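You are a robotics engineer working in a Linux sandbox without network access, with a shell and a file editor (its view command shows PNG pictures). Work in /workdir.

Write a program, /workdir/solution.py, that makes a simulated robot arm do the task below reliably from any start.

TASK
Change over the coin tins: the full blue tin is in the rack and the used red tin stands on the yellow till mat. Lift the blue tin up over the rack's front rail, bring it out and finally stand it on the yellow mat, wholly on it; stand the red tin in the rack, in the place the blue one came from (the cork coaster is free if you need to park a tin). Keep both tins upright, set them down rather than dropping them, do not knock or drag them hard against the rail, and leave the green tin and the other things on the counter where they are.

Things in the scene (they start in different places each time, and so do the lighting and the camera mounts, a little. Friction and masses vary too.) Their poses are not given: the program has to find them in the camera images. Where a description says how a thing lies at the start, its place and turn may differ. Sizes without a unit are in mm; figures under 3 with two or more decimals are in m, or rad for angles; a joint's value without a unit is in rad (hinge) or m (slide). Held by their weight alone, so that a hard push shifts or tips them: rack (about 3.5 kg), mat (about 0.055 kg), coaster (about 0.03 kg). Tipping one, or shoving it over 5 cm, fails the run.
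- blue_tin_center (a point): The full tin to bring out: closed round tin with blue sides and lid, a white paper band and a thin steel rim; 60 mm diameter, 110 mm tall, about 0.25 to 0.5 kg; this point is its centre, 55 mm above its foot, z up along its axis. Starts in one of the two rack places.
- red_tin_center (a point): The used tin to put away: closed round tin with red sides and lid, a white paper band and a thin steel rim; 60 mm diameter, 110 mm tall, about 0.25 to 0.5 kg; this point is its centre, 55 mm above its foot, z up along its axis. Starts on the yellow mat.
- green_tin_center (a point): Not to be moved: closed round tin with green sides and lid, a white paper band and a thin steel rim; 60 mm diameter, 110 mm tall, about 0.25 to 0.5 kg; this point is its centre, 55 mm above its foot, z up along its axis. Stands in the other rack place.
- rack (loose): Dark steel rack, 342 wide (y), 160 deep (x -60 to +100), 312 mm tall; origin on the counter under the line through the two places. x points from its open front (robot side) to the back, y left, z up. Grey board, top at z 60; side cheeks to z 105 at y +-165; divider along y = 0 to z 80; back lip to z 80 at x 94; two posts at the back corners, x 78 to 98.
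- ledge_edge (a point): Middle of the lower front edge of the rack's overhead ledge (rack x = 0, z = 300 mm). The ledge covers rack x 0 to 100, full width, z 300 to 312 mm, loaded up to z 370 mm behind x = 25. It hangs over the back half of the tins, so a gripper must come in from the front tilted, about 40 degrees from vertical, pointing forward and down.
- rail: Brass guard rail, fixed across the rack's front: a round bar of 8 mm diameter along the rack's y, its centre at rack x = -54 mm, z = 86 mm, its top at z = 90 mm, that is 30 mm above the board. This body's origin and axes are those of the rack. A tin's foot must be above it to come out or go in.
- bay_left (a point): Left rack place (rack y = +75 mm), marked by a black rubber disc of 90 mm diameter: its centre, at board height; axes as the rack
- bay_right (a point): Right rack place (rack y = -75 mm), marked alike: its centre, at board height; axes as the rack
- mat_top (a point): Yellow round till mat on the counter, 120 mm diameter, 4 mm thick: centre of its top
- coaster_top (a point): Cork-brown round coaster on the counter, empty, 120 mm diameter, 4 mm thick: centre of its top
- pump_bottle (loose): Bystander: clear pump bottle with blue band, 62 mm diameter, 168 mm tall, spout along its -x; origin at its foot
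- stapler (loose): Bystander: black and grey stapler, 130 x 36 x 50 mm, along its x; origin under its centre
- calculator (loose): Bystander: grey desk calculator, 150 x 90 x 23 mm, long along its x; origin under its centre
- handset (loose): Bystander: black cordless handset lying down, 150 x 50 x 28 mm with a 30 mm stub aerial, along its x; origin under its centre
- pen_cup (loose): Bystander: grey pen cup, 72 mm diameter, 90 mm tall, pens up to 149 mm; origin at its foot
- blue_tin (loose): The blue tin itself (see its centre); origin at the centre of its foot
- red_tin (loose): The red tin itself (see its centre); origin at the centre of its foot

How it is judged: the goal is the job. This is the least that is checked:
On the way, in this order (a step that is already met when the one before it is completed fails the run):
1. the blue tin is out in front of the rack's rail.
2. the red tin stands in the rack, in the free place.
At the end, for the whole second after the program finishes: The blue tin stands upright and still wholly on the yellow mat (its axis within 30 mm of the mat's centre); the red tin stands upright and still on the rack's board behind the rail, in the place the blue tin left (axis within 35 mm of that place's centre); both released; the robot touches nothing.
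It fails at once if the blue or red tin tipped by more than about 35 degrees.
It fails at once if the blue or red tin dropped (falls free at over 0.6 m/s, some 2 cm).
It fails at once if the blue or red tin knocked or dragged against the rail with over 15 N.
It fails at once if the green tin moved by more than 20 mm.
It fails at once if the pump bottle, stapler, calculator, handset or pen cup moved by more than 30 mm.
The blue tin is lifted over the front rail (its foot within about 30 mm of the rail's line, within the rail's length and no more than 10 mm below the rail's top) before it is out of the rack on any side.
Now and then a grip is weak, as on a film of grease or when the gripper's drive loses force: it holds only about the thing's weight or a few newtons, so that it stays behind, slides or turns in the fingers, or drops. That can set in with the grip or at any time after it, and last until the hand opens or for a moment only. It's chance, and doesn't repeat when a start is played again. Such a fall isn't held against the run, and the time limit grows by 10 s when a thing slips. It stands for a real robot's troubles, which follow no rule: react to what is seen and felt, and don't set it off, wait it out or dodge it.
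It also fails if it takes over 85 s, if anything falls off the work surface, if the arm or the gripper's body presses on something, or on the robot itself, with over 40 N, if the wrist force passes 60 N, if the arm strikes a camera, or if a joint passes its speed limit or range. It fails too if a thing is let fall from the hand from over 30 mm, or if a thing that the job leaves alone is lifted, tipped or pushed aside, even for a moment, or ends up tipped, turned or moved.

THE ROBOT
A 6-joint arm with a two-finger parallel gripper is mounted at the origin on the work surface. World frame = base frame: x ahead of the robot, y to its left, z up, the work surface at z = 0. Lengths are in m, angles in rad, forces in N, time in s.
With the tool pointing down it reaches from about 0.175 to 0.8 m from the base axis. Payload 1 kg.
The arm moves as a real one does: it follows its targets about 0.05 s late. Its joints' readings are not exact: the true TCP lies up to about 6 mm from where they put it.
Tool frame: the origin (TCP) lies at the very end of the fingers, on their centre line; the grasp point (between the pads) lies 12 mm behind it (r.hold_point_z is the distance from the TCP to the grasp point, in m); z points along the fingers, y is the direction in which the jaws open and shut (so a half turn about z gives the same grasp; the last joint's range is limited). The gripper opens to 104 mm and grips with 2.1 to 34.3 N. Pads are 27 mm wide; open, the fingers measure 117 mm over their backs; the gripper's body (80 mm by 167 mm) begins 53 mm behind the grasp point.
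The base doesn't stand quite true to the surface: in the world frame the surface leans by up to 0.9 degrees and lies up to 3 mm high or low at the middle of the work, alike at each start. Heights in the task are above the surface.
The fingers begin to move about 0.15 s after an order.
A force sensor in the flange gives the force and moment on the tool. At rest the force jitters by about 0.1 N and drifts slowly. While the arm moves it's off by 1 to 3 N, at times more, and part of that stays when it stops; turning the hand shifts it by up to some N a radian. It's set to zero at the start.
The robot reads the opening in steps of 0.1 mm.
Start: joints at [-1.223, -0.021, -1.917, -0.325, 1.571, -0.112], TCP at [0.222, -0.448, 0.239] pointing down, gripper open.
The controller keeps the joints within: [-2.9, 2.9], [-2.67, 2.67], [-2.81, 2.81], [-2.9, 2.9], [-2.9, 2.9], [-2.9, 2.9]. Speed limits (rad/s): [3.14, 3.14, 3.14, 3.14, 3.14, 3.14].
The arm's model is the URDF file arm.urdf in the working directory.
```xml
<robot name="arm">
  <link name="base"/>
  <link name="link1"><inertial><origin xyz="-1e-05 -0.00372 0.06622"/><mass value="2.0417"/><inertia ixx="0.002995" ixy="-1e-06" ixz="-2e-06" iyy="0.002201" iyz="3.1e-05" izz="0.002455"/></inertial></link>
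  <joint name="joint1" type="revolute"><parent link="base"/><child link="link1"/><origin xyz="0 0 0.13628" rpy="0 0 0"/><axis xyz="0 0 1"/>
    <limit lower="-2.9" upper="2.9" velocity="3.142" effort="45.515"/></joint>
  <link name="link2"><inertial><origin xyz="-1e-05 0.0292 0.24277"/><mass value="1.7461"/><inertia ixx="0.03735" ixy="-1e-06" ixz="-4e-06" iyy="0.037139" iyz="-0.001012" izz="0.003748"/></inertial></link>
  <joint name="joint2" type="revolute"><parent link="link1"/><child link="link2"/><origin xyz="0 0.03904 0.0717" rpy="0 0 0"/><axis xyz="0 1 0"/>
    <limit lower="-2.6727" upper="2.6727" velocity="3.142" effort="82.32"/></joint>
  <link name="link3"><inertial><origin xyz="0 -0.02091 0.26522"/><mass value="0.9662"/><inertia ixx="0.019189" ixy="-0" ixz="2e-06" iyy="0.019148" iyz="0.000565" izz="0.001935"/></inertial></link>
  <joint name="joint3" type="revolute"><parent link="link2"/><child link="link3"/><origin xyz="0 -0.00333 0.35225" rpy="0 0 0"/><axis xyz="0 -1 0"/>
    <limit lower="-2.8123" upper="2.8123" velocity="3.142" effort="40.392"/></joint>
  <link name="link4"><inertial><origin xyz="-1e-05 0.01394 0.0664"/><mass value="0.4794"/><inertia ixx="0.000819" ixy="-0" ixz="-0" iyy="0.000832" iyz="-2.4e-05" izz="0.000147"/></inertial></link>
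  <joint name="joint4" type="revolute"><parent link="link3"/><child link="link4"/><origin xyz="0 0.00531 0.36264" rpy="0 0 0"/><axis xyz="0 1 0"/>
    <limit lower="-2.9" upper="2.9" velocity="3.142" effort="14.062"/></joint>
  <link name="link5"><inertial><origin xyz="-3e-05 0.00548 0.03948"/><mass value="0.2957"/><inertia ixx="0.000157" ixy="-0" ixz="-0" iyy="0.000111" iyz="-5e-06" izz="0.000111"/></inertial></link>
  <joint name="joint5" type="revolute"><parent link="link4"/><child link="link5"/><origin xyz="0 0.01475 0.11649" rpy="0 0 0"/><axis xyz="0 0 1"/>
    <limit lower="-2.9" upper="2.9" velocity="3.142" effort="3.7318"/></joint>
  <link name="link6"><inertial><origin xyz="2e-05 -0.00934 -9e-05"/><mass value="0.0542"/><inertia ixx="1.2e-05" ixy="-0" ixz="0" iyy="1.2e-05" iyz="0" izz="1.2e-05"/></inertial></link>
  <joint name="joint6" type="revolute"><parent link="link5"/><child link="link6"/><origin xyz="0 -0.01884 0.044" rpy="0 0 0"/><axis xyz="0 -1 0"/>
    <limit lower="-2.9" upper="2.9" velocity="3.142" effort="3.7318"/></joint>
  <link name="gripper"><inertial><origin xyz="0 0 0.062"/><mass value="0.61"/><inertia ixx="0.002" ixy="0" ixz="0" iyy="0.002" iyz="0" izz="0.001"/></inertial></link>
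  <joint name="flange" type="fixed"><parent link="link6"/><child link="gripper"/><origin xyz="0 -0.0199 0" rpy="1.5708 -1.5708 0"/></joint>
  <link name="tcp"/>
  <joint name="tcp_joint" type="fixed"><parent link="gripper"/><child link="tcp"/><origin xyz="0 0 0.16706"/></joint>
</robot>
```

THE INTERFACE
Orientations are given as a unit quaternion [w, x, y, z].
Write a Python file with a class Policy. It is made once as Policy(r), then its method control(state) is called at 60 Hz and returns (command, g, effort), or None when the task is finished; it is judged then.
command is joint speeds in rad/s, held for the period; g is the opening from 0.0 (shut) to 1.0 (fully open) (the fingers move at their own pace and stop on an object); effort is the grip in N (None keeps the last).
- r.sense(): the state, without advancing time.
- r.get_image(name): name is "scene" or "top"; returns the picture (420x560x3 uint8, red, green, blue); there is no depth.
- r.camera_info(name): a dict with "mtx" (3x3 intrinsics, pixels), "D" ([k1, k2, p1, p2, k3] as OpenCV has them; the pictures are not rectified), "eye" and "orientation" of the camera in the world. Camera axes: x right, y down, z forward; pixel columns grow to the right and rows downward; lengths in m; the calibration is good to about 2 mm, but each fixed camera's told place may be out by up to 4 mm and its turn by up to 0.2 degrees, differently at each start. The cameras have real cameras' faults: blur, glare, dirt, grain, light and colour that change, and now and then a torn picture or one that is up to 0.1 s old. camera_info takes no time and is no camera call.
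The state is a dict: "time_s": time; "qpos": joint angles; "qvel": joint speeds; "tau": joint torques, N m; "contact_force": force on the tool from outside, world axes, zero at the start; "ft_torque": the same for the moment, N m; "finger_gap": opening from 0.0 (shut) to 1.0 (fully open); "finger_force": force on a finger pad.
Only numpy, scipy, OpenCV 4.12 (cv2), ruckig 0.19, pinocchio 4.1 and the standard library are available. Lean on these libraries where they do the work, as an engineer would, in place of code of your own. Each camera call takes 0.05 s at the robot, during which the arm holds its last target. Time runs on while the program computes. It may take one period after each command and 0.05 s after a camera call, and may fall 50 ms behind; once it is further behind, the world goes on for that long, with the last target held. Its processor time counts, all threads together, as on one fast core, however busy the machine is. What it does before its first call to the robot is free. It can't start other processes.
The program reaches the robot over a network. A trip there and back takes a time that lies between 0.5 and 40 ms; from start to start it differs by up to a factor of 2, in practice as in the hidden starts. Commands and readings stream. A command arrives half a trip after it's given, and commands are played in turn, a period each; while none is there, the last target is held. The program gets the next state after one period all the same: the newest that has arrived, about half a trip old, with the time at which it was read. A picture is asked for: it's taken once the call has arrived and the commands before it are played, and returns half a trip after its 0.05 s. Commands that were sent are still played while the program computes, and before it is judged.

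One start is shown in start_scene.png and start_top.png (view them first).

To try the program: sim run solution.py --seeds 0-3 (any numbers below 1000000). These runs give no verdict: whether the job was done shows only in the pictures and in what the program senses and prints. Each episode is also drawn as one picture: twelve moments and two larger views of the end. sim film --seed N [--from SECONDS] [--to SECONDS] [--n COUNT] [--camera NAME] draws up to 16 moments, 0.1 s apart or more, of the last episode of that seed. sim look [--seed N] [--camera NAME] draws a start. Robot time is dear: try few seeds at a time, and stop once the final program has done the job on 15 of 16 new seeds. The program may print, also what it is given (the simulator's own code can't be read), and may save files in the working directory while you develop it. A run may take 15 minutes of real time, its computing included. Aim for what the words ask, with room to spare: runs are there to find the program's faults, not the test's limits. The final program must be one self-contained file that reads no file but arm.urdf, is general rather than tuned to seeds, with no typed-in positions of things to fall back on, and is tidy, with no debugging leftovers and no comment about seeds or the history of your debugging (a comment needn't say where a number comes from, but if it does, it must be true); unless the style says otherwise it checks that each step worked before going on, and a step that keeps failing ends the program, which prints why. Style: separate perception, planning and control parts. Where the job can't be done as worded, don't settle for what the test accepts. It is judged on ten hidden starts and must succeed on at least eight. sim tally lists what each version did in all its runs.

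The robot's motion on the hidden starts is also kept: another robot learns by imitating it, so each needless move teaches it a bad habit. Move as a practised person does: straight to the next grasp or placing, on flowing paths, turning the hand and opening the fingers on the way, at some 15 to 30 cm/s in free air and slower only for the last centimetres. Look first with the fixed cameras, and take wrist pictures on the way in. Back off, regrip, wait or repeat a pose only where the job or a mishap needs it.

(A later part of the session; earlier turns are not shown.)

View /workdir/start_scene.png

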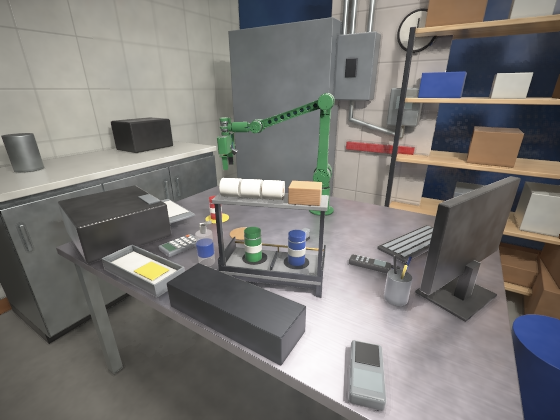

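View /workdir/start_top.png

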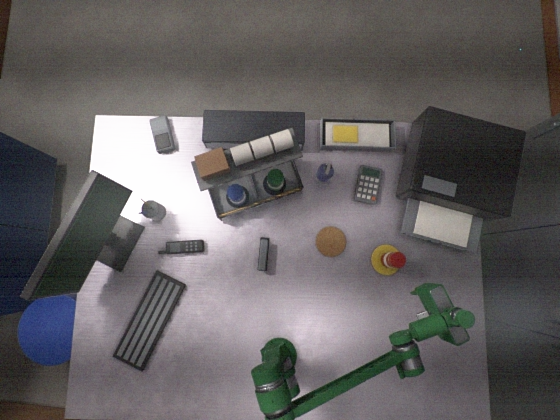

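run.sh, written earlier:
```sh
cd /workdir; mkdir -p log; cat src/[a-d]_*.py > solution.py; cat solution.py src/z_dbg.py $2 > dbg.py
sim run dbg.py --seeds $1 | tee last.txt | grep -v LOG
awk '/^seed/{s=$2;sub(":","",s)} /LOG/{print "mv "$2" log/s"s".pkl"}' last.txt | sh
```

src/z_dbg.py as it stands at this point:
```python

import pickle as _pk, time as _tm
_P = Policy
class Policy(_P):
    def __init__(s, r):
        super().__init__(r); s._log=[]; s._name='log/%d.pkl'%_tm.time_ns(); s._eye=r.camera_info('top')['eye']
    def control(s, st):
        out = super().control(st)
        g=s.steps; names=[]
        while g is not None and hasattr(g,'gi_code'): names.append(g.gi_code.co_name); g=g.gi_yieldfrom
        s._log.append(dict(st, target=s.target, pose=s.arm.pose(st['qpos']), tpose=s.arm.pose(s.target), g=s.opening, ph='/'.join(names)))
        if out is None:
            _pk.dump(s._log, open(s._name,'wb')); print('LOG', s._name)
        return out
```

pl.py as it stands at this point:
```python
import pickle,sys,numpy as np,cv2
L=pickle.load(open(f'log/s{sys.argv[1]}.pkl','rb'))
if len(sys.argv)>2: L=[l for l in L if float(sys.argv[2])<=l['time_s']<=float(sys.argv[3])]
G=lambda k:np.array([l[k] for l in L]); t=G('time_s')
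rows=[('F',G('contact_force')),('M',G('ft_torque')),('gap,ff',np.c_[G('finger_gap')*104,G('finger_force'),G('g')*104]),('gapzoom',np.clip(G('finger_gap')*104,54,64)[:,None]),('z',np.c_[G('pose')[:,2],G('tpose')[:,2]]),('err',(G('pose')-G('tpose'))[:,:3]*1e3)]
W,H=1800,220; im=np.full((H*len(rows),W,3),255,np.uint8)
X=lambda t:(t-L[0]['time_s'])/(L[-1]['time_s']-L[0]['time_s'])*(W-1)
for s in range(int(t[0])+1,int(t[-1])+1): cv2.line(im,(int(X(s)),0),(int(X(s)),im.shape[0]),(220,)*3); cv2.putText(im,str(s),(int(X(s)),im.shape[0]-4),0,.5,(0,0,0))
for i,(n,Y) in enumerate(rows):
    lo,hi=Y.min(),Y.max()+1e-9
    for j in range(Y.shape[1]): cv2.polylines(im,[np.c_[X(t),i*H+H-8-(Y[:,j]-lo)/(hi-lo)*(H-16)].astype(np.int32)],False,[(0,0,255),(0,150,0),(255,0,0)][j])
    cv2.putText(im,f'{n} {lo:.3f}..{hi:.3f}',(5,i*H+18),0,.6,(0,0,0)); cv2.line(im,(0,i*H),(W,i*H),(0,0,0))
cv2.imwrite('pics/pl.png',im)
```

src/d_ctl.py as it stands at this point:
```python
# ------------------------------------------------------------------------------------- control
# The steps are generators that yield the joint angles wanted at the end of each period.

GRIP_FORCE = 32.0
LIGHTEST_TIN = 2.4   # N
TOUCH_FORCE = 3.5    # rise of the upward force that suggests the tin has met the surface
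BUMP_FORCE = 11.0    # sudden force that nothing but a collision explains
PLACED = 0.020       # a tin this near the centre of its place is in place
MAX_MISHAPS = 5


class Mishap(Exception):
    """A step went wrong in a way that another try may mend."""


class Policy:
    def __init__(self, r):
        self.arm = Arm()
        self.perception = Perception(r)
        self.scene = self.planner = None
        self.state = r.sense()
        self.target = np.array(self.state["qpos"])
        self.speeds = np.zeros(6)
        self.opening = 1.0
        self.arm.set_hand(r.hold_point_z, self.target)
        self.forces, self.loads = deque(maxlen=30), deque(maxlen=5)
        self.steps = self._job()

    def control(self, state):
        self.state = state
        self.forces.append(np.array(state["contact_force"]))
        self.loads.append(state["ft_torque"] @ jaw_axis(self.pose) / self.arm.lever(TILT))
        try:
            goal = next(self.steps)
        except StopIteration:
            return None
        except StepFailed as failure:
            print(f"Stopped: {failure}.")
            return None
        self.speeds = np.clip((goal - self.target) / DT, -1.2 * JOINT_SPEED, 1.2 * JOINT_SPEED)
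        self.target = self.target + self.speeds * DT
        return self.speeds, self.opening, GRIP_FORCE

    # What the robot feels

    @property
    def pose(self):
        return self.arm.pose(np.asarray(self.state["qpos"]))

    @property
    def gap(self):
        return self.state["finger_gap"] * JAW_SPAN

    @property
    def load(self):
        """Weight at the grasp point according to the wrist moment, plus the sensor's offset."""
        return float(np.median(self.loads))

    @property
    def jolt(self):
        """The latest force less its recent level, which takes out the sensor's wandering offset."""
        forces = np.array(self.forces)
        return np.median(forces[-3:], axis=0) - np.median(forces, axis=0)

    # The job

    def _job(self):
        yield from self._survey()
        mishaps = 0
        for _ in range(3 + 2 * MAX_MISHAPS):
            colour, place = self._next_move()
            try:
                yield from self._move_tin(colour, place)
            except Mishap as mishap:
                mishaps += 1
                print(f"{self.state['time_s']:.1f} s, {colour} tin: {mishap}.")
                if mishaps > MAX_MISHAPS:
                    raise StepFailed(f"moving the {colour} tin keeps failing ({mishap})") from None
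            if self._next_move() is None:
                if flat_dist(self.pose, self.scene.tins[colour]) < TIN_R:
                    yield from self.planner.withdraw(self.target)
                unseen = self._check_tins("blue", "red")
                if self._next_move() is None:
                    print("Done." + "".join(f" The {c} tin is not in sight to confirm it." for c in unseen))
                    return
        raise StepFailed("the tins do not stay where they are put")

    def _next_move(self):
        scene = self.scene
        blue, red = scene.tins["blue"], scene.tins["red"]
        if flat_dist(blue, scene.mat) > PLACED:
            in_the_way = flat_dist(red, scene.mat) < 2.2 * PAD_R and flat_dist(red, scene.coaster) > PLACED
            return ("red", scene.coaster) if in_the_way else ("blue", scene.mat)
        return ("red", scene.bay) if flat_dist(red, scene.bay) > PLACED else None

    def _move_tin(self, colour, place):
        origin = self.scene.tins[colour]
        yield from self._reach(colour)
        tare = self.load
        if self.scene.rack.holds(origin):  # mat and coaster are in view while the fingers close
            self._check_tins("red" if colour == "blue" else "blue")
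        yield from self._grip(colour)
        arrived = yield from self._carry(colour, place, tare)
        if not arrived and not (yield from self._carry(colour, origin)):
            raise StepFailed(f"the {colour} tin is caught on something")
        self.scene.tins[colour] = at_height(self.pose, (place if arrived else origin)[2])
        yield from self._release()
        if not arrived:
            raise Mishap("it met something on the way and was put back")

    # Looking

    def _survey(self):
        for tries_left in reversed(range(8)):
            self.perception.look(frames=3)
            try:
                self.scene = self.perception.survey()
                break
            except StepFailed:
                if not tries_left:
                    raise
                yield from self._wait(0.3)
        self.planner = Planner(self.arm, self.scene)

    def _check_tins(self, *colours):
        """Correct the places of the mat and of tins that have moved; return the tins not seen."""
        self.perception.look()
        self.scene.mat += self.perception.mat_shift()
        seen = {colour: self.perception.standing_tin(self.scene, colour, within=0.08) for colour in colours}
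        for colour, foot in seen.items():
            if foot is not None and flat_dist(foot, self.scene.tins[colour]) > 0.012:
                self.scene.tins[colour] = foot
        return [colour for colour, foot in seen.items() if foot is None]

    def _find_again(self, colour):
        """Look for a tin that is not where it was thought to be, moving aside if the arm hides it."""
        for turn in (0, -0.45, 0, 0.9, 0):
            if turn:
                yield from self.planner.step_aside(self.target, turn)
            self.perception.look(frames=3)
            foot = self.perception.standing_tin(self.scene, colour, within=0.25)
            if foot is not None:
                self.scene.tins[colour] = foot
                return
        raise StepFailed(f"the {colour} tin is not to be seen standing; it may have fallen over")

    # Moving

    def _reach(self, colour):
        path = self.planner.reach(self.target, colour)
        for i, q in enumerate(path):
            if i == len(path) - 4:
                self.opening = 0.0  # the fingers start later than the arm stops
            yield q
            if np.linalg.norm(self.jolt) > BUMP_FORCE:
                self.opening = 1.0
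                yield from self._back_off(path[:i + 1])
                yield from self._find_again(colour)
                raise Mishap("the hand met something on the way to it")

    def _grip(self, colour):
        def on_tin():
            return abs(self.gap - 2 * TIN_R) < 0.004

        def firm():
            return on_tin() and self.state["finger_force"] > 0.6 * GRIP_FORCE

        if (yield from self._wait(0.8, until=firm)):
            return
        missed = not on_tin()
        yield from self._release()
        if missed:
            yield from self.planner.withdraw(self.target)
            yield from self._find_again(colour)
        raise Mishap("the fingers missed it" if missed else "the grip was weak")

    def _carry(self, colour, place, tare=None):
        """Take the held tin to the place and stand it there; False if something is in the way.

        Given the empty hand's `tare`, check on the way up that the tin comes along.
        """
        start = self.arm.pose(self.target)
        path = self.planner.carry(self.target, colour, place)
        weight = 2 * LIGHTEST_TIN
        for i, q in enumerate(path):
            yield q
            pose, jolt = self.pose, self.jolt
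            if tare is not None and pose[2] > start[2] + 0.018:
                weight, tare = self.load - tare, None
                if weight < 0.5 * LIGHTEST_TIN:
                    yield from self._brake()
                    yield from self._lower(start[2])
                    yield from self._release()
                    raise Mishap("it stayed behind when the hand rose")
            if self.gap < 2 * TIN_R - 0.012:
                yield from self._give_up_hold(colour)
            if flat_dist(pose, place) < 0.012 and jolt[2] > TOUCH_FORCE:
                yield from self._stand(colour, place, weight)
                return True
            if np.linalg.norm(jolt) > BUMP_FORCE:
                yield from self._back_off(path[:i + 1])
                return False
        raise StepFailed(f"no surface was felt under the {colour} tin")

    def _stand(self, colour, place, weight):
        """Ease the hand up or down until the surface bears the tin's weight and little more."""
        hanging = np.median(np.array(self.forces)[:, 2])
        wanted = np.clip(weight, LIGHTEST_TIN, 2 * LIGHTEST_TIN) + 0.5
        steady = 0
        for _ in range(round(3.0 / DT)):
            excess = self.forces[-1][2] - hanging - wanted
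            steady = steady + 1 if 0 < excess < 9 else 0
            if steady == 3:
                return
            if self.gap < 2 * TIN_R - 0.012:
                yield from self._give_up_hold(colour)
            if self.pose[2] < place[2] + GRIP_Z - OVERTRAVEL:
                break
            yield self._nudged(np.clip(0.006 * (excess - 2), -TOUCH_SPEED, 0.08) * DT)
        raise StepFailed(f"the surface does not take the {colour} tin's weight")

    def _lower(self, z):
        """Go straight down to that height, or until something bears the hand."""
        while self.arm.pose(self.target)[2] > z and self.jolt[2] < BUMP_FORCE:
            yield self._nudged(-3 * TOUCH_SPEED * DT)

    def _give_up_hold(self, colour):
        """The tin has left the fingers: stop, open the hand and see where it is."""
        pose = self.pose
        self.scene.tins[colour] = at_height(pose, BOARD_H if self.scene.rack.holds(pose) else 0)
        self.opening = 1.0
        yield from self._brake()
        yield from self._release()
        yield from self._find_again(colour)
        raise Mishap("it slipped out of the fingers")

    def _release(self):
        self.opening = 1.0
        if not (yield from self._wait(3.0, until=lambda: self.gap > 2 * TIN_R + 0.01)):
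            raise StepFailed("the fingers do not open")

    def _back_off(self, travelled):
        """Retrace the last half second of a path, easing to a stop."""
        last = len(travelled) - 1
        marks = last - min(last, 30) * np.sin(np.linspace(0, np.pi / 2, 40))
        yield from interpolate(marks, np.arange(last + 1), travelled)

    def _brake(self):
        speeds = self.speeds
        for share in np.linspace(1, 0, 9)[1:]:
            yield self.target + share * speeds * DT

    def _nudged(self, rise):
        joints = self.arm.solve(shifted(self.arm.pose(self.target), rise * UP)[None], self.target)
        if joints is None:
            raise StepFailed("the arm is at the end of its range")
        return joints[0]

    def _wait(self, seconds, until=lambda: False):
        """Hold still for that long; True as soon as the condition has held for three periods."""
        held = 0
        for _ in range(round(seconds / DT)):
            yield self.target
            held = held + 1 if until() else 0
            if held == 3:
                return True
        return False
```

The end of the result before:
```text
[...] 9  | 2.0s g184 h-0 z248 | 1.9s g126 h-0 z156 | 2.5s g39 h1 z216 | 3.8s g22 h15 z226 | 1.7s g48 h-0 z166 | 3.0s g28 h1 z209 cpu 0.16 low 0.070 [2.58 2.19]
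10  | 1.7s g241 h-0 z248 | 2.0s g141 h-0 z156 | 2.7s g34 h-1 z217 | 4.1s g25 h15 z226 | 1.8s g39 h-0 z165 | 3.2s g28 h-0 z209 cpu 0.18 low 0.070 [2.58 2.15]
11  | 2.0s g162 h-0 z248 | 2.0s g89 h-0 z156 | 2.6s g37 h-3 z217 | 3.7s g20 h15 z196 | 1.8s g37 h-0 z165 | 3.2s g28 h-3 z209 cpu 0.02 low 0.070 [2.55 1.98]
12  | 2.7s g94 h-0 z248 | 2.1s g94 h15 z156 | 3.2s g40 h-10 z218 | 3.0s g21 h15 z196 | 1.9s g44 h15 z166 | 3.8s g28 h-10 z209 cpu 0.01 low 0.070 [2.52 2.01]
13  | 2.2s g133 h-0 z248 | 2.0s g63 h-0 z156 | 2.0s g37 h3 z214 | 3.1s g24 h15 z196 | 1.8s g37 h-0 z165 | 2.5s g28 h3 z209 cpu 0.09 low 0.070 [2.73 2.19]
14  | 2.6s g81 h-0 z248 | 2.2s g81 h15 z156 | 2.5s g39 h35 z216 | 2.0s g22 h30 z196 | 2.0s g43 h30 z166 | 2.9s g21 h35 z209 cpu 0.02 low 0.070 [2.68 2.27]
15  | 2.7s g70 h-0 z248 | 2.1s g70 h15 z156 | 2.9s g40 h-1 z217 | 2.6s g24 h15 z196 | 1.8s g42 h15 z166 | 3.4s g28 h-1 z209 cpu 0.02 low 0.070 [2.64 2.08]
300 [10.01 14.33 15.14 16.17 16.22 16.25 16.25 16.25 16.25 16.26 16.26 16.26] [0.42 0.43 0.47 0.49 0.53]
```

```bash
cd /workdir; python - <<'E'
s=open('src/z_dbg.py').read()
s=s.replace("""        if out is None:
""","""        if out is None:
            np.set_printoptions(precision=1,suppress=True)
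            P=s.perception; sc=s.scene; o=''
            for c,pl in (('blue',sc.mat),('red',sc.bay),('green',sc.tins['green'])):
                f=P.standing_tin(sc,c,.08) if c!='green' else P._with_side_view(c,P.top.fit(c,pl,TIN_R,LID)); o+=f' {c} {None if f is None else (f-pl)[:2]*1e3}'
            L=s._log
            o+=' touch '+str([round(float(a['pose'][2]-GRIP_Z)*1e3) for a,b in zip(L,L[1:]) if '_stand' in a['ph'] and '_stand' not in b['ph']])
            o+=' dips '+str(sorted({round(a['time_s'],1) for a in L if a['ph'].endswith('_carry') and a['finger_force']<22}))
            o+=' jolt %.1f'%max(a['jolt'] for a in L if a['ph'].endswith(('_carry','_reach')))
            print(o)
""").replace("g=s.opening,","g=s.opening, jolt=np.linalg.norm(s.jolt), load=s.load,")
open('src/z_dbg.py','w').write(s)
E
sed -i 's/grep -v LOG/grep -v -e LOG -e printed: -e drawn | sed "s,(forces.*limit),,"; grep drawn last.txt | tail -1/' run.sh
sed -i "s/('M',G('ft_torque'))/('load',G('load')[:,None])/" pl.py
sh run.sh 4-11
```

```text
seed 4: ran (19.83 s, 0.29 s of it while the program computed)
  peaks : {'wrist_N': 6.51, 'joint_speed': 0.56}
    Done.
     blue [-1.7 -6.8] red [-0.1 -4.9] green [-0.1  0.2] touch [7, 7, 62] dips [] jolt 5.0
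seed 5: ran (19.88 s, 0.18 s of it while the program computed)
  peaks : {'wrist_N': 6.28, 'joint_speed': 0.46}
    Done.
     blue [ 2.6 -7.2] red [ 3.2 -7.3] green [-0.5  0.1] touch [5, 6, 64] dips [] jolt 5.5
seed 6: ran (22.92 s, 0.22 s of it while the program computed)
  peaks : {'wrist_N': 5.87, 'joint_speed': 0.33}
    Done.
     blue [  3.9 -10.5] red [ 4.4 -6. ] green [-0.2 -0.3] touch [6, 8, 61] dips [] jolt 6.9
seed 7: ran (20.32 s, 0.34 s of it while the program computed)
  peaks : {'wrist_N': 6.35, 'joint_speed': 0.4}
    Done.
     blue [-2.  -7.6] red [ 3.2 -3.9] green [0.1 0.1] touch [6, 8, 62] dips [] jolt 6.6
seed 8: ran (20.94 s, 0.16 s of it while the program computed)
  peaks : {'wrist_N': 5.23, 'joint_speed': 0.37}
    Done.
     blue [  2.8 -11.6] red [ 2.8 -6.9] green [-0.2 -0.2] touch [6, 8, 61] dips [] jolt 6.9
seed 9: ran (20.92 s, 0.15 s of it while the program computed)
  peaks : {'wrist_N': 5.37, 'joint_speed': 0.34}
    Done.
     blue [ 4.9 -3.2] red [ 4.3 -2.7] green [-1.5 -1. ] touch [6, 7, 62] dips [] jolt 6.5
seed 10: ran (20.84 s, 0.33 s of it while the program computed)
  peaks : {'wrist_N': 5.81, 'joint_speed': 0.55}
    Done.
     blue [-4.6 -6.1] red [ 5.  -1.5] green [-0.2 -0. ] touch [7, 7, 62] dips [] jolt 5.9
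seed 11: ran (21.96 s, 0.17 s of it while the program computed)
  peaks : {'wrist_N': 5.47, 'joint_speed': 0.32}
    Done.
     blue [ 1.4 -7.5] red [ 4.  -5.8] green [1.2 0.6] touch [6, 8, 61] dips [] jolt 6.2
8 run
seed 11 drawn, picture: /workdir/pics/film_30_11.png
```

```bash
cd /workdir; sed -i 's/self.scene.tins\[colour\]) > 0.012/self.scene.tins[colour]) > 0.016/; s/^PLACED = 0.020/PLACED = 0.022/' src/d_ctl.py
cat > inj.py <<'E'

_Q = Policy
class Policy(_Q):
    n=0; was=False; t0=None; off=False
    def control(s, st):
        out=super().control(st)
        if out is None: return None
        v,g,e=out; t=st['time_s']
        if g==0 and not s.was:
            s.n+=1
            if s.n==WHICH: s.t0=t
        s.was = g==0
        if s.n==WHICH and g==0 and DELAY<=t-s.t0<DELAY+DUR:
            if KIND=='weak': e=2.1
            else: g=0.60
        return v,g,e
E
t(){ (cat inj.py; echo "KIND,WHICH,DELAY,DUR=$2") > inj_.py; echo "== $2"; sh run.sh $1 inj_.py; }
t 12 "'weak',2,0,9"; t 13 "'weak',2,0.7,9"; t 14 "'open',2,0.55,0.9";  t 15 "'open',2,2.2,0.3"; t 16 "'open',3,1.5,0.3"; t 17 "'open',1,1.2,0.3"
```

```text
== 'weak',2,0,9
seed 12: ran (21.19 s, 0.14 s of it while the program computed)
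  peaks : {'wrist_N': 5.72, 'joint_speed': 0.41}
    8.5 s, blue tin: the grip was weak.
    Done.
     blue [-1.8 -3.3] red [ 3.6 -3.4] green [-0.4 -0.4] touch [20, 7, 61] dips [2.9, 3.0] jolt 6.8
1 run
seed 12 drawn, picture: /workdir/pics/film_31_12.png
== 'weak',2,0.7,9
seed 13: ran (18.72 s, 0.23 s of it while the program computed)
  peaks : {'wrist_N': 5.92, 'joint_speed': 0.41}
    Done.
     blue [-4.9 -1.7] red [ 4.2 -3.1] green [-0.5 -0.1] touch [6, 10, 62] dips [8.2, 8.3, 8.4, 8.5, 8.6, 8.7, 8.8, 8.9, 9.0, 9.1, 9.2, 9.3, 9.4, 9.5, 9.6, 9.7, 9.8, 9.9, 10.0, 10.1, 10.2, 10.3, 10.4, 10.5, 10.6, 10.7, 10.8, 10.9, 11.0] jolt 6.5
1 run
seed 13 drawn, picture: /workdir/pics/film_32_13.png
== 'open',2,0.55,0.9
seed 14: ran (23.32 s, 0.17 s of it while the program computed)
  peaks : {'wrist_N': 6.35, 'joint_speed': 0.46}
    10.7 s, blue tin: it slipped out of the fingers.
    Done. The blue tin is not in sight to confirm it.
     blue None red [ 1.  -4.6] green [0.4 0.6] touch [6, 5, 63] dips [9.2, 9.3, 9.4, 9.5, 9.6, 9.7, 9.8, 9.9, 10.0, 10.1, 10.2] jolt 6.5
1 run
seed 14 drawn, picture: /workdir/pics/film_33_14.png
== 'open',2,2.2,0.3
seed 15: ran (20.16 s, 0.15 s of it while the program computed)
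  peaks : {'wrist_N': 6.71, 'joint_speed': 0.64}
    Done.
     blue [-7.8 -6.2] red [ 2.2 -4.1] green [ 0.7 -0. ] touch [6, 38, 62] dips [11.2] jolt 5.8
1 run
seed 15 drawn, picture: /workdir/pics/film_34_15.png
== 'open',3,1.5,0.3
seed 16: ran (22.47 s, 0.17 s of it while the program computed)
  peaks : {'wrist_N': 5.9, 'joint_speed': 0.58}
    Stopped: the red tin is not to be seen standing; it may have fallen over.
     blue [ -3.8 -10.1] red None green [1.6 0.8] touch [7, 6] dips [15.2, 15.3, 15.4, 15.5, 15.6] jolt 6.3
1 run
seed 16 drawn, picture: /workdir/pics/film_35_16.png
== 'open',1,1.2,0.3
seed 17: ran (11.51 s, 0.16 s of it while the program computed)
  peaks : {'wrist_N': 11.84, 'joint_speed': 0.5}
    Stopped: the red tin is not to be seen standing; it may have fallen over.
     blue [179.8 305.1] red None green [-0.1  0.1] touch [] dips [3.9, 4.0, 4.1, 4.2] jolt 4.8
1 run
seed 17 drawn, picture: /workdir/pics/film_36_17.png
```

```bash
cd /workdir; sim film --seed 17 --from 3.7 --to 5.2 --n 12 --camera top; sim film --seed 16 --from 15.0 --to 16.5 --n 12 --camera top; python pl.py 12 1.5 5.5;  ls -t pics | head -4
```

View /workdir/pics/film_36_17.png

View /workdir/pics/film_35_16.png

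View /workdir/pics/pl.png

```text
picture: /workdir/pics/part_0_17.png
picture: /workdir/pics/part_1_16.png
pl.png
part_1_16.png
part_0_17.png
film_36_17.png
```

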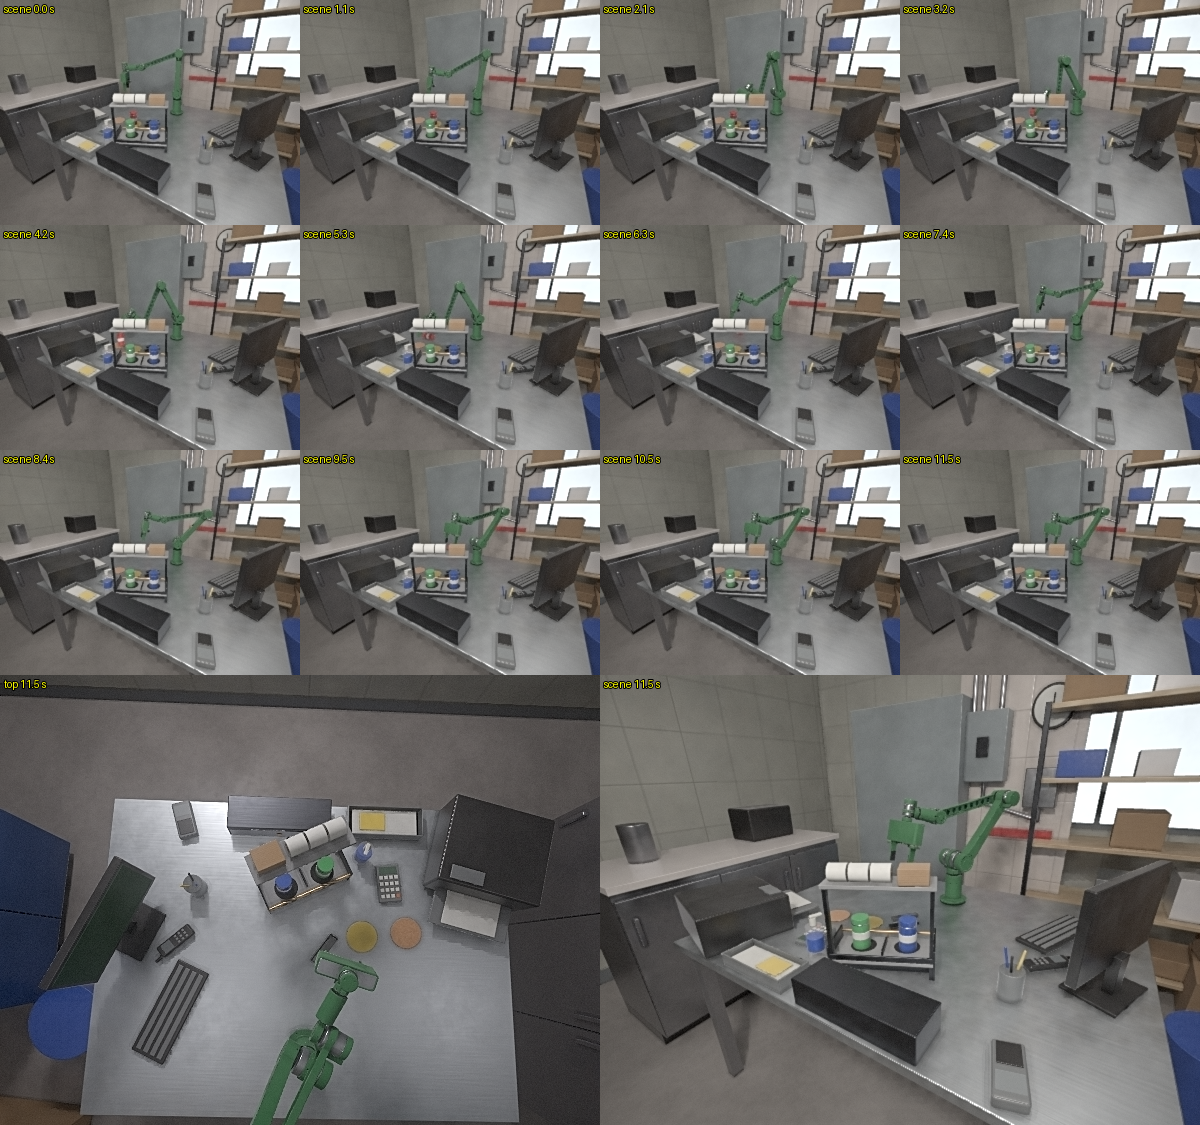

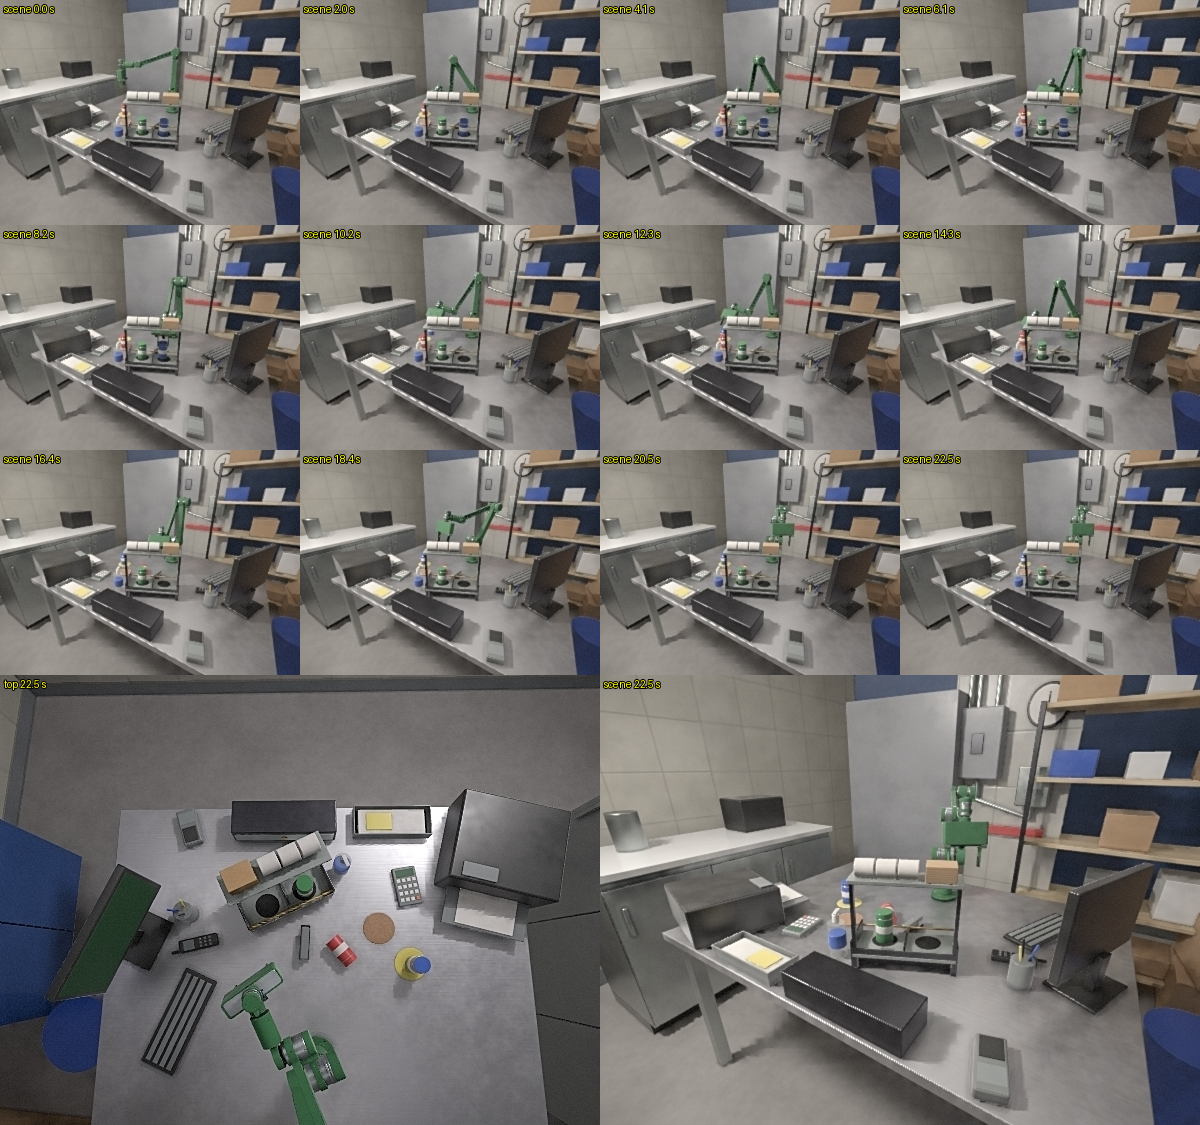

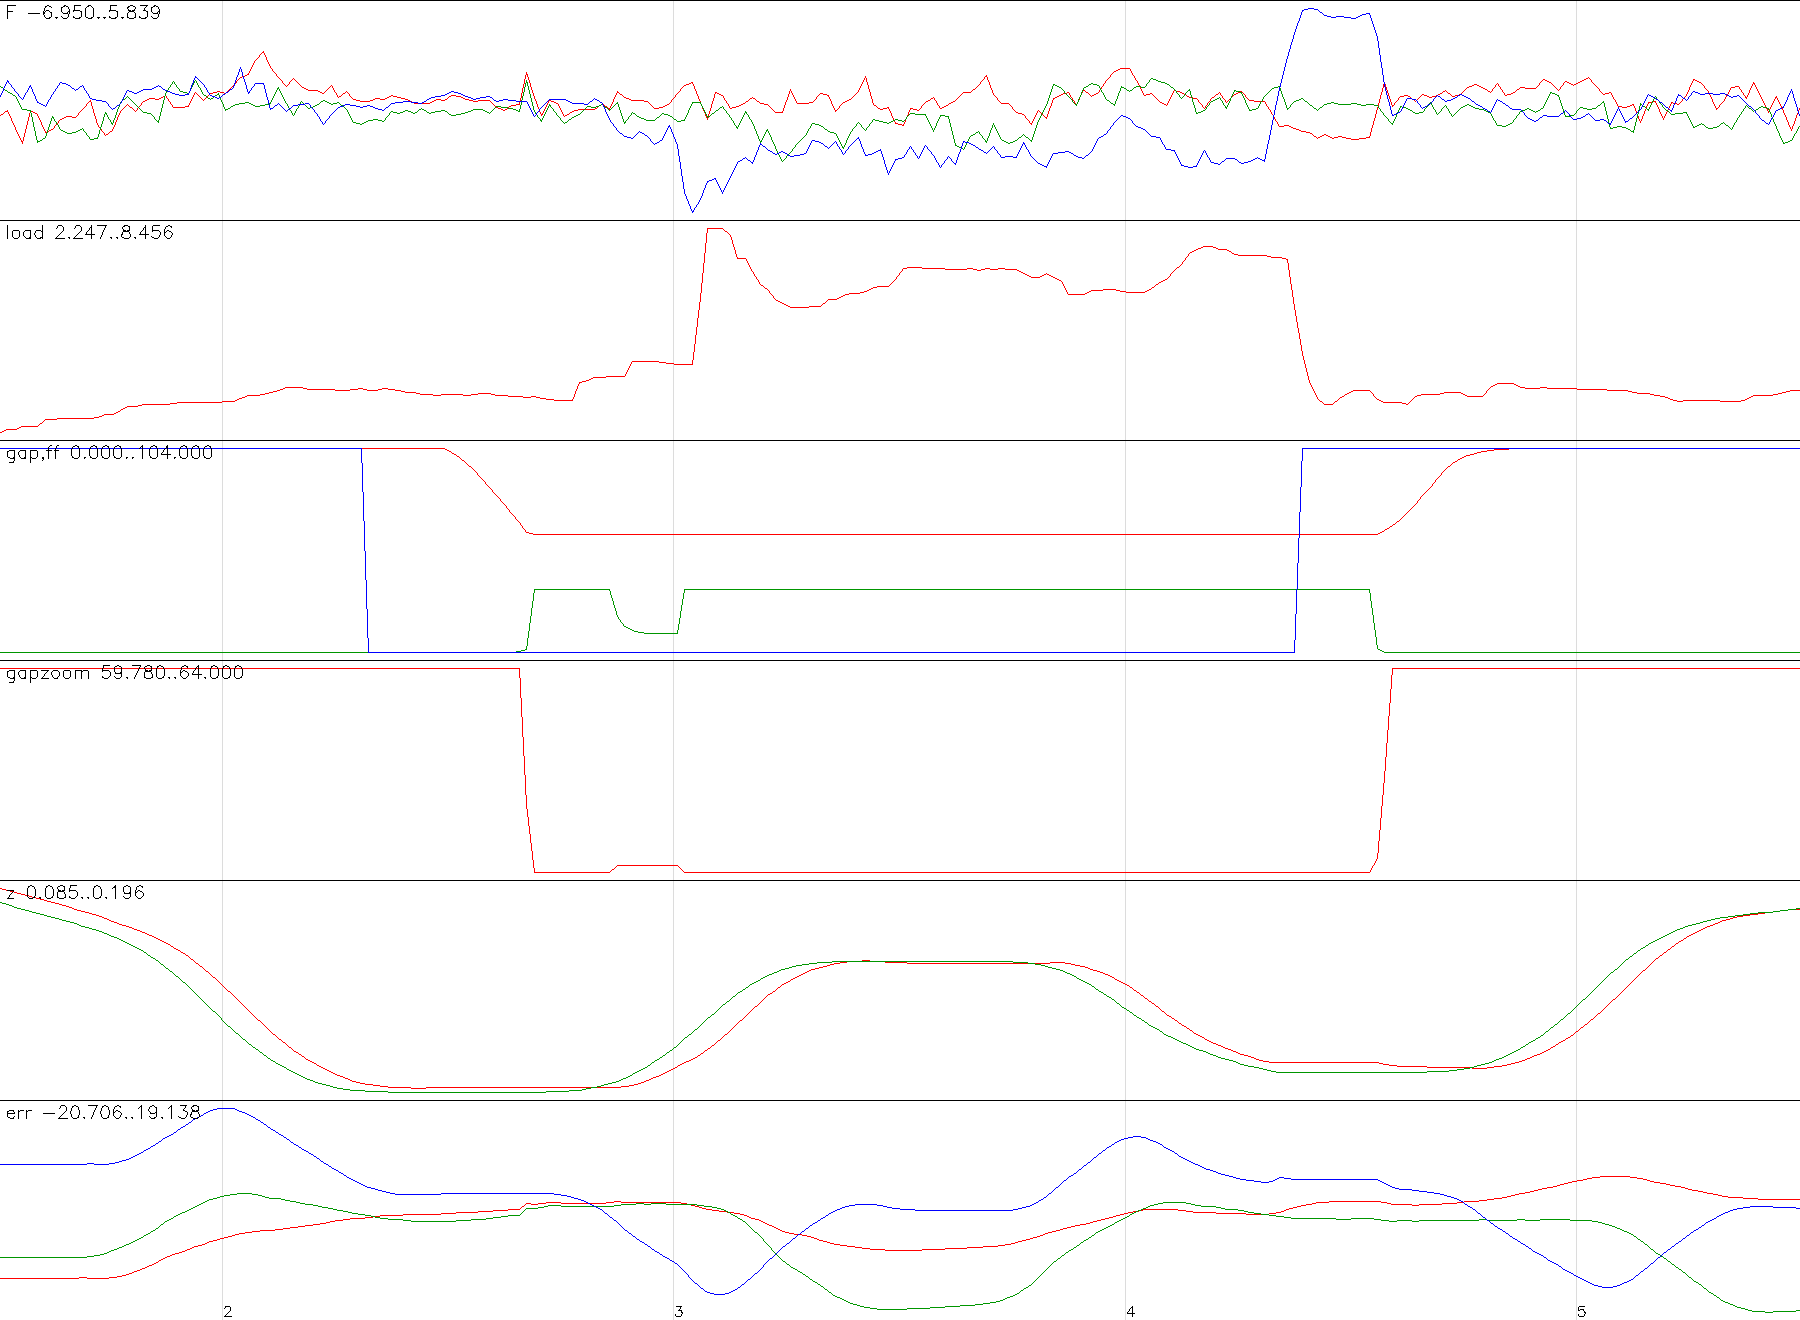

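```bash
cd /workdir; python - <<'E'
import pickle,numpy as np
np.set_printoptions(precision=1,suppress=True,linewidth=200)
for s in range(4,16):
    L=pickle.load(open(f'log/s{s}.pkl','rb')); o=''
    for i in range(1,len(L)):
        if L[i-1]['ph'].endswith('_reach') and not L[i]['ph'].endswith('_reach'): tare=L[i]['load']
        if L[i]['ph'].endswith('_carry') and '_grip' in L[i-1]['ph']:
            z0=L[i]['tpose'][2]; o+=str(np.array([next(l['load'] for l in L[i:] if l['pose'][2]>z0+h)-tare for h in (.006,.008,.010,.013,.018)]))
    print(s,o,round(min(l['finger_force'] for l in L if l['ph'].endswith('_carry')),1))
E
```

View /workdir/pics/film_33_14.png

```text
4 [4.  4.  3.7 3.5 3.5][4.3 4.3 3.9 3.9 3.9][3.7 3.7 3.7 3.6 3.6] 31.9
5 [4.6 4.6 4.4 4.1 4.1][5.3 5.3 5.3 5.  4.6][4.2 4.1 4.  4.  4. ] 31.9
6 [3.6 3.6 3.3 3.2 3.2][6.6 6.6 6.6 6.  5.5][3.4 3.4 3.4 2.9 2.9] 32.0
7 [3.7 3.7 3.7 3.5 3.3][6.3 6.3 6.3 5.8 5.4][3.7 3.4 3.4 3.4 3.4] 31.9
8 [5.1 5.1 4.6 4.4 4.3][5.2 5.  4.8 4.8 4.5][4.9 4.6 4.4 4.4 4.2] 31.9
9 [4.1 4.1 3.9 3.5 3.4][6.  6.  5.6 5.3 5.1][4.1 4.  4.  3.5 3.5] 31.9
10 [4.7 4.7 4.1 4.  3.9][5.  5.  4.7 4.4 4.4][4.4 4.4 4.1 4.  4. ] 31.9
11 [4.4 4.2 4.2 3.9 3.8][6.1 6.1 6.1 5.8 5.1][4.2 4.2 4.1 3.9 3.8] 31.9
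12 [0.9 0.9 0.8 0.8 2.8][6.  6.  6.  5.3 4.9][4.7 4.7 4.2 4.1 4. ] 9.3
13 [4.7 4.7 4.3 4.2 4.1][5.3 5.3 5.3 4.5 4.4][4.8 4.4 4.2 4.2 4.2] 2.1
14 [4.7 4.5 4.4 4.3 4.3][4.3 4.3 3.9 3.7 3.3][4.3 4.1 3.8 3.6 3.6][4.6 4.3 4.2 4.  4.3] 0.0
15 [3.3 3.3 3.2 3.1 3. ][4.9 4.9 4.9 4.8 4.3][3.4 3.3 3.2 3.2 3.2] 0.0
```

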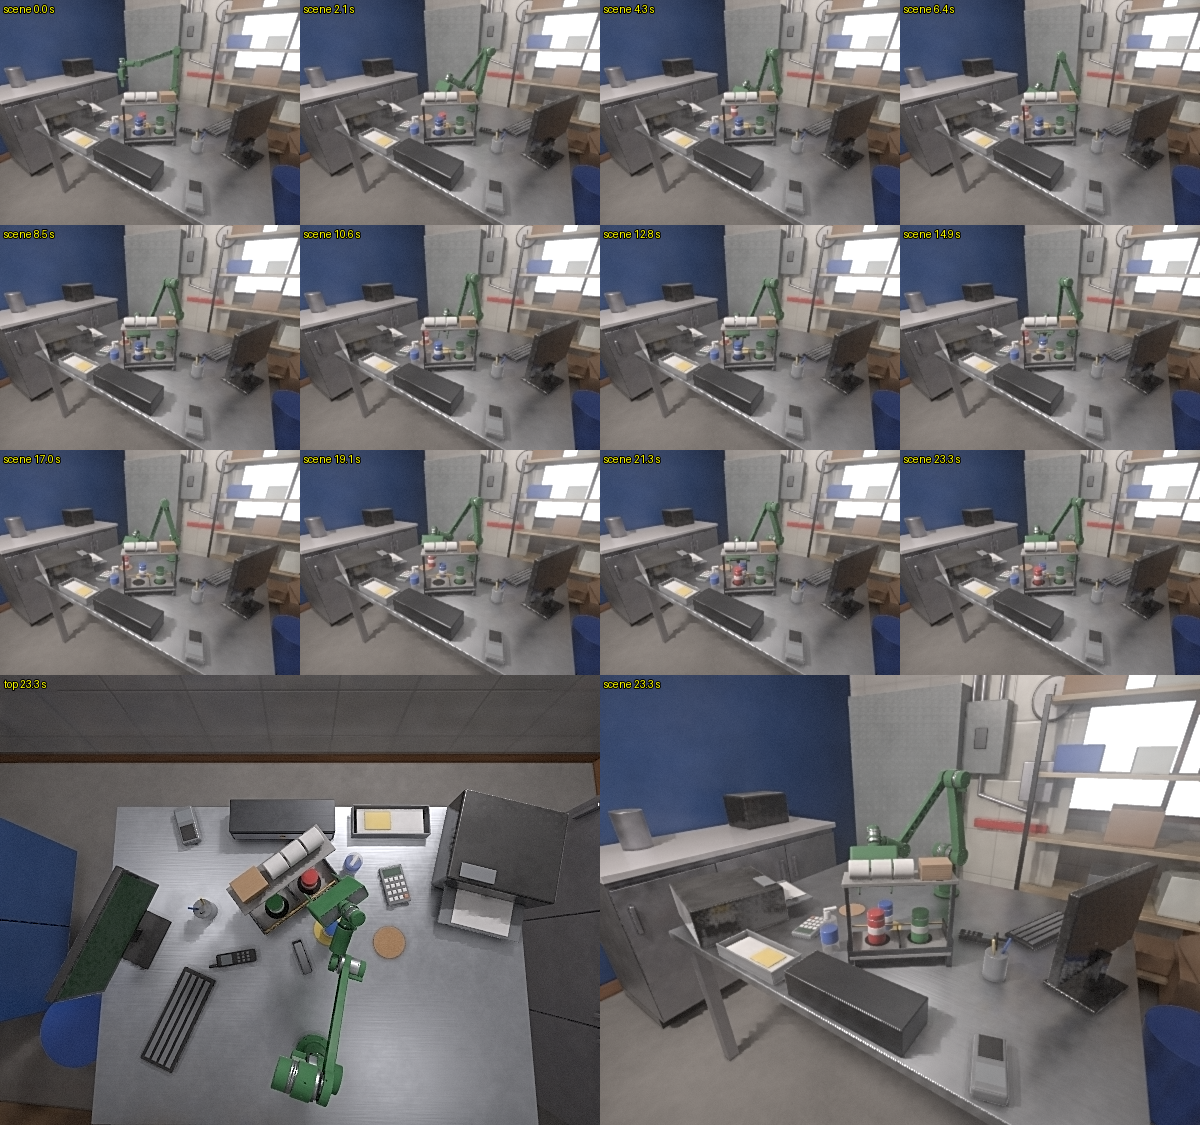

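```bash
cd /workdir; python - <<'E'
s=open('src/d_ctl.py').read()
def rep(a,b):
    global s
    assert a in s,a
    s=s.replace(a,b)
rep('''        if self.scene.rack.holds(origin):  # mat and coaster are in view while the fingers close
            self._check_tins("red" if colour == "blue" else "blue")
''','''        self._check_tins("red" if colour == "blue" else "blue")  # while the fingers close
''')
rep('''    @property
    def load(self):''','''    @property
    def hand_empty(self):
        return self.gap < 2 * TIN_R - 0.012

    @property
    def grip_weak(self):
        return self.state["finger_force"] < 0.6 * GRIP_FORCE

    @property
    def load(self):''')
rep('if self.gap < 2 * TIN_R - 0.012:','if self.hand_empty:')
rep('self.state["finger_force"] > 0.6 * GRIP_FORCE','not self.grip_weak')
a=s.index('            if tare is not None and pose[2]'); b=s.index('            if flat_dist(pose, place) < 0.012')
s=s[:a]+'''            if self.hand_empty:
                yield from self._give_up_hold(colour)
            if tare is not None and pose[2] > start[2] + 0.010:
                weight, tare = self.load - tare, None
            if weight < 0.8 * LIGHTEST_TIN or (self.grip_weak and flat_dist(pose, start) < 0.010):
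                yield from self._put_back(colour, path, i)
'''+s[b:]
a=s.index('    def _lower('); b=s.index('    def _give_up_hold')
s=s[:a]+'''    def _put_back(self, colour, path, mark):
        """The tin slips as it is lifted: turn back along the path until it stands, and let go."""
        rate = 1.0
        while mark > 0 and (rate > 0 or self.jolt[2] < 2 * TOUCH_FORCE):
            rate = max(rate - 0.25, -0.5)
            mark += rate
            yield interpolate([mark], np.arange(len(path)), path)[0]
            if self.hand_empty:
                yield from self._give_up_hold(colour)
        yield from self._release()
        raise Mishap("it slipped as it was lifted and was put back")

'''+s[b:]
open('src/d_ctl.py','w').write(s)
E
t(){ (cat inj.py; echo "KIND,WHICH,DELAY,DUR=$2") > inj_.py; echo "== $2"; sh run.sh $1 inj_.py; }
t 13 "'weak',2,0.7,9"; t 12 "'weak',3,0.5,9"
# a tin lost low over the coaster side, and a wrong belief about a tin's place
cat > inj2.py <<'E'

_Q = Policy
class Policy(_Q):
    done=False
    def _survey(s):
        yield from super()._survey()
        f=s.scene.tins['red']; s.scene.tins['red']=f-0.06*unit(np.arctan2(f[1],f[0]))
E
sh run.sh 16 inj2.py;  t 17 "'open',1,2.0,0.9"
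```

```text
== 'weak',2,0.7,9
seed 13: ran (20.53 s, 0.33 s of it while the program computed)
  peaks : {'wrist_N': 6.38, 'joint_speed': 0.41}
    9.1 s, blue tin: it slipped as it was lifted and was put back.
    Done.
     blue [-2.5 -0.7] red [ 4.3 -2.7] green [-0.3  0.3] touch [6, 6, 62] dips [] jolt 5.8
1 run
seed 13 drawn, picture: /workdir/pics/film_37_13.png
== 'weak',3,0.5,9
seed 12: ran (21.54 s, 0.16 s of it while the program computed)
  peaks : {'wrist_N': 5.9, 'joint_speed': 0.41}
    15.1 s, red tin: it slipped as it was lifted and was put back.
    Done.
     blue [-1.8 -2.6] red [ 3.2 -3.7] green [-0.4 -0.4] touch [7, 8, 61] dips [] jolt 6.4
1 run
seed 12 drawn, picture: /workdir/pics/film_38_12.png
seed 16: ran (23.61 s, 0.2 s of it while the program computed)
  peaks : {'wrist_N': 6.25, 'joint_speed': 0.58}
    4.4 s, red tin: the fingers missed it.
    Done.
     blue [ -4. -11.] red [-0.5 -6.5] green [0.5 0.4] touch [7, 6, 62] dips [] jolt 5.9
1 run
seed 16 drawn, picture: /workdir/pics/film_39_16.png
== 'open',1,2.0,0.9
seed 17: ran (20.37 s, 0.23 s of it while the program computed)
  peaks : {'wrist_N': 6.61, 'joint_speed': 0.5}
    Done.
     blue [-3. -3.] red [ 2.5 -4.7] green [-0.1  0.1] touch [-7, 14, 67] dips [4.6, 4.7, 4.8, 4.9, 5.0, 5.1, 5.2, 5.3, 5.4, 5.5, 5.6] jolt 4.8
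1 run
seed 17 drawn, picture: /workdir/pics/film_40_17.png
```

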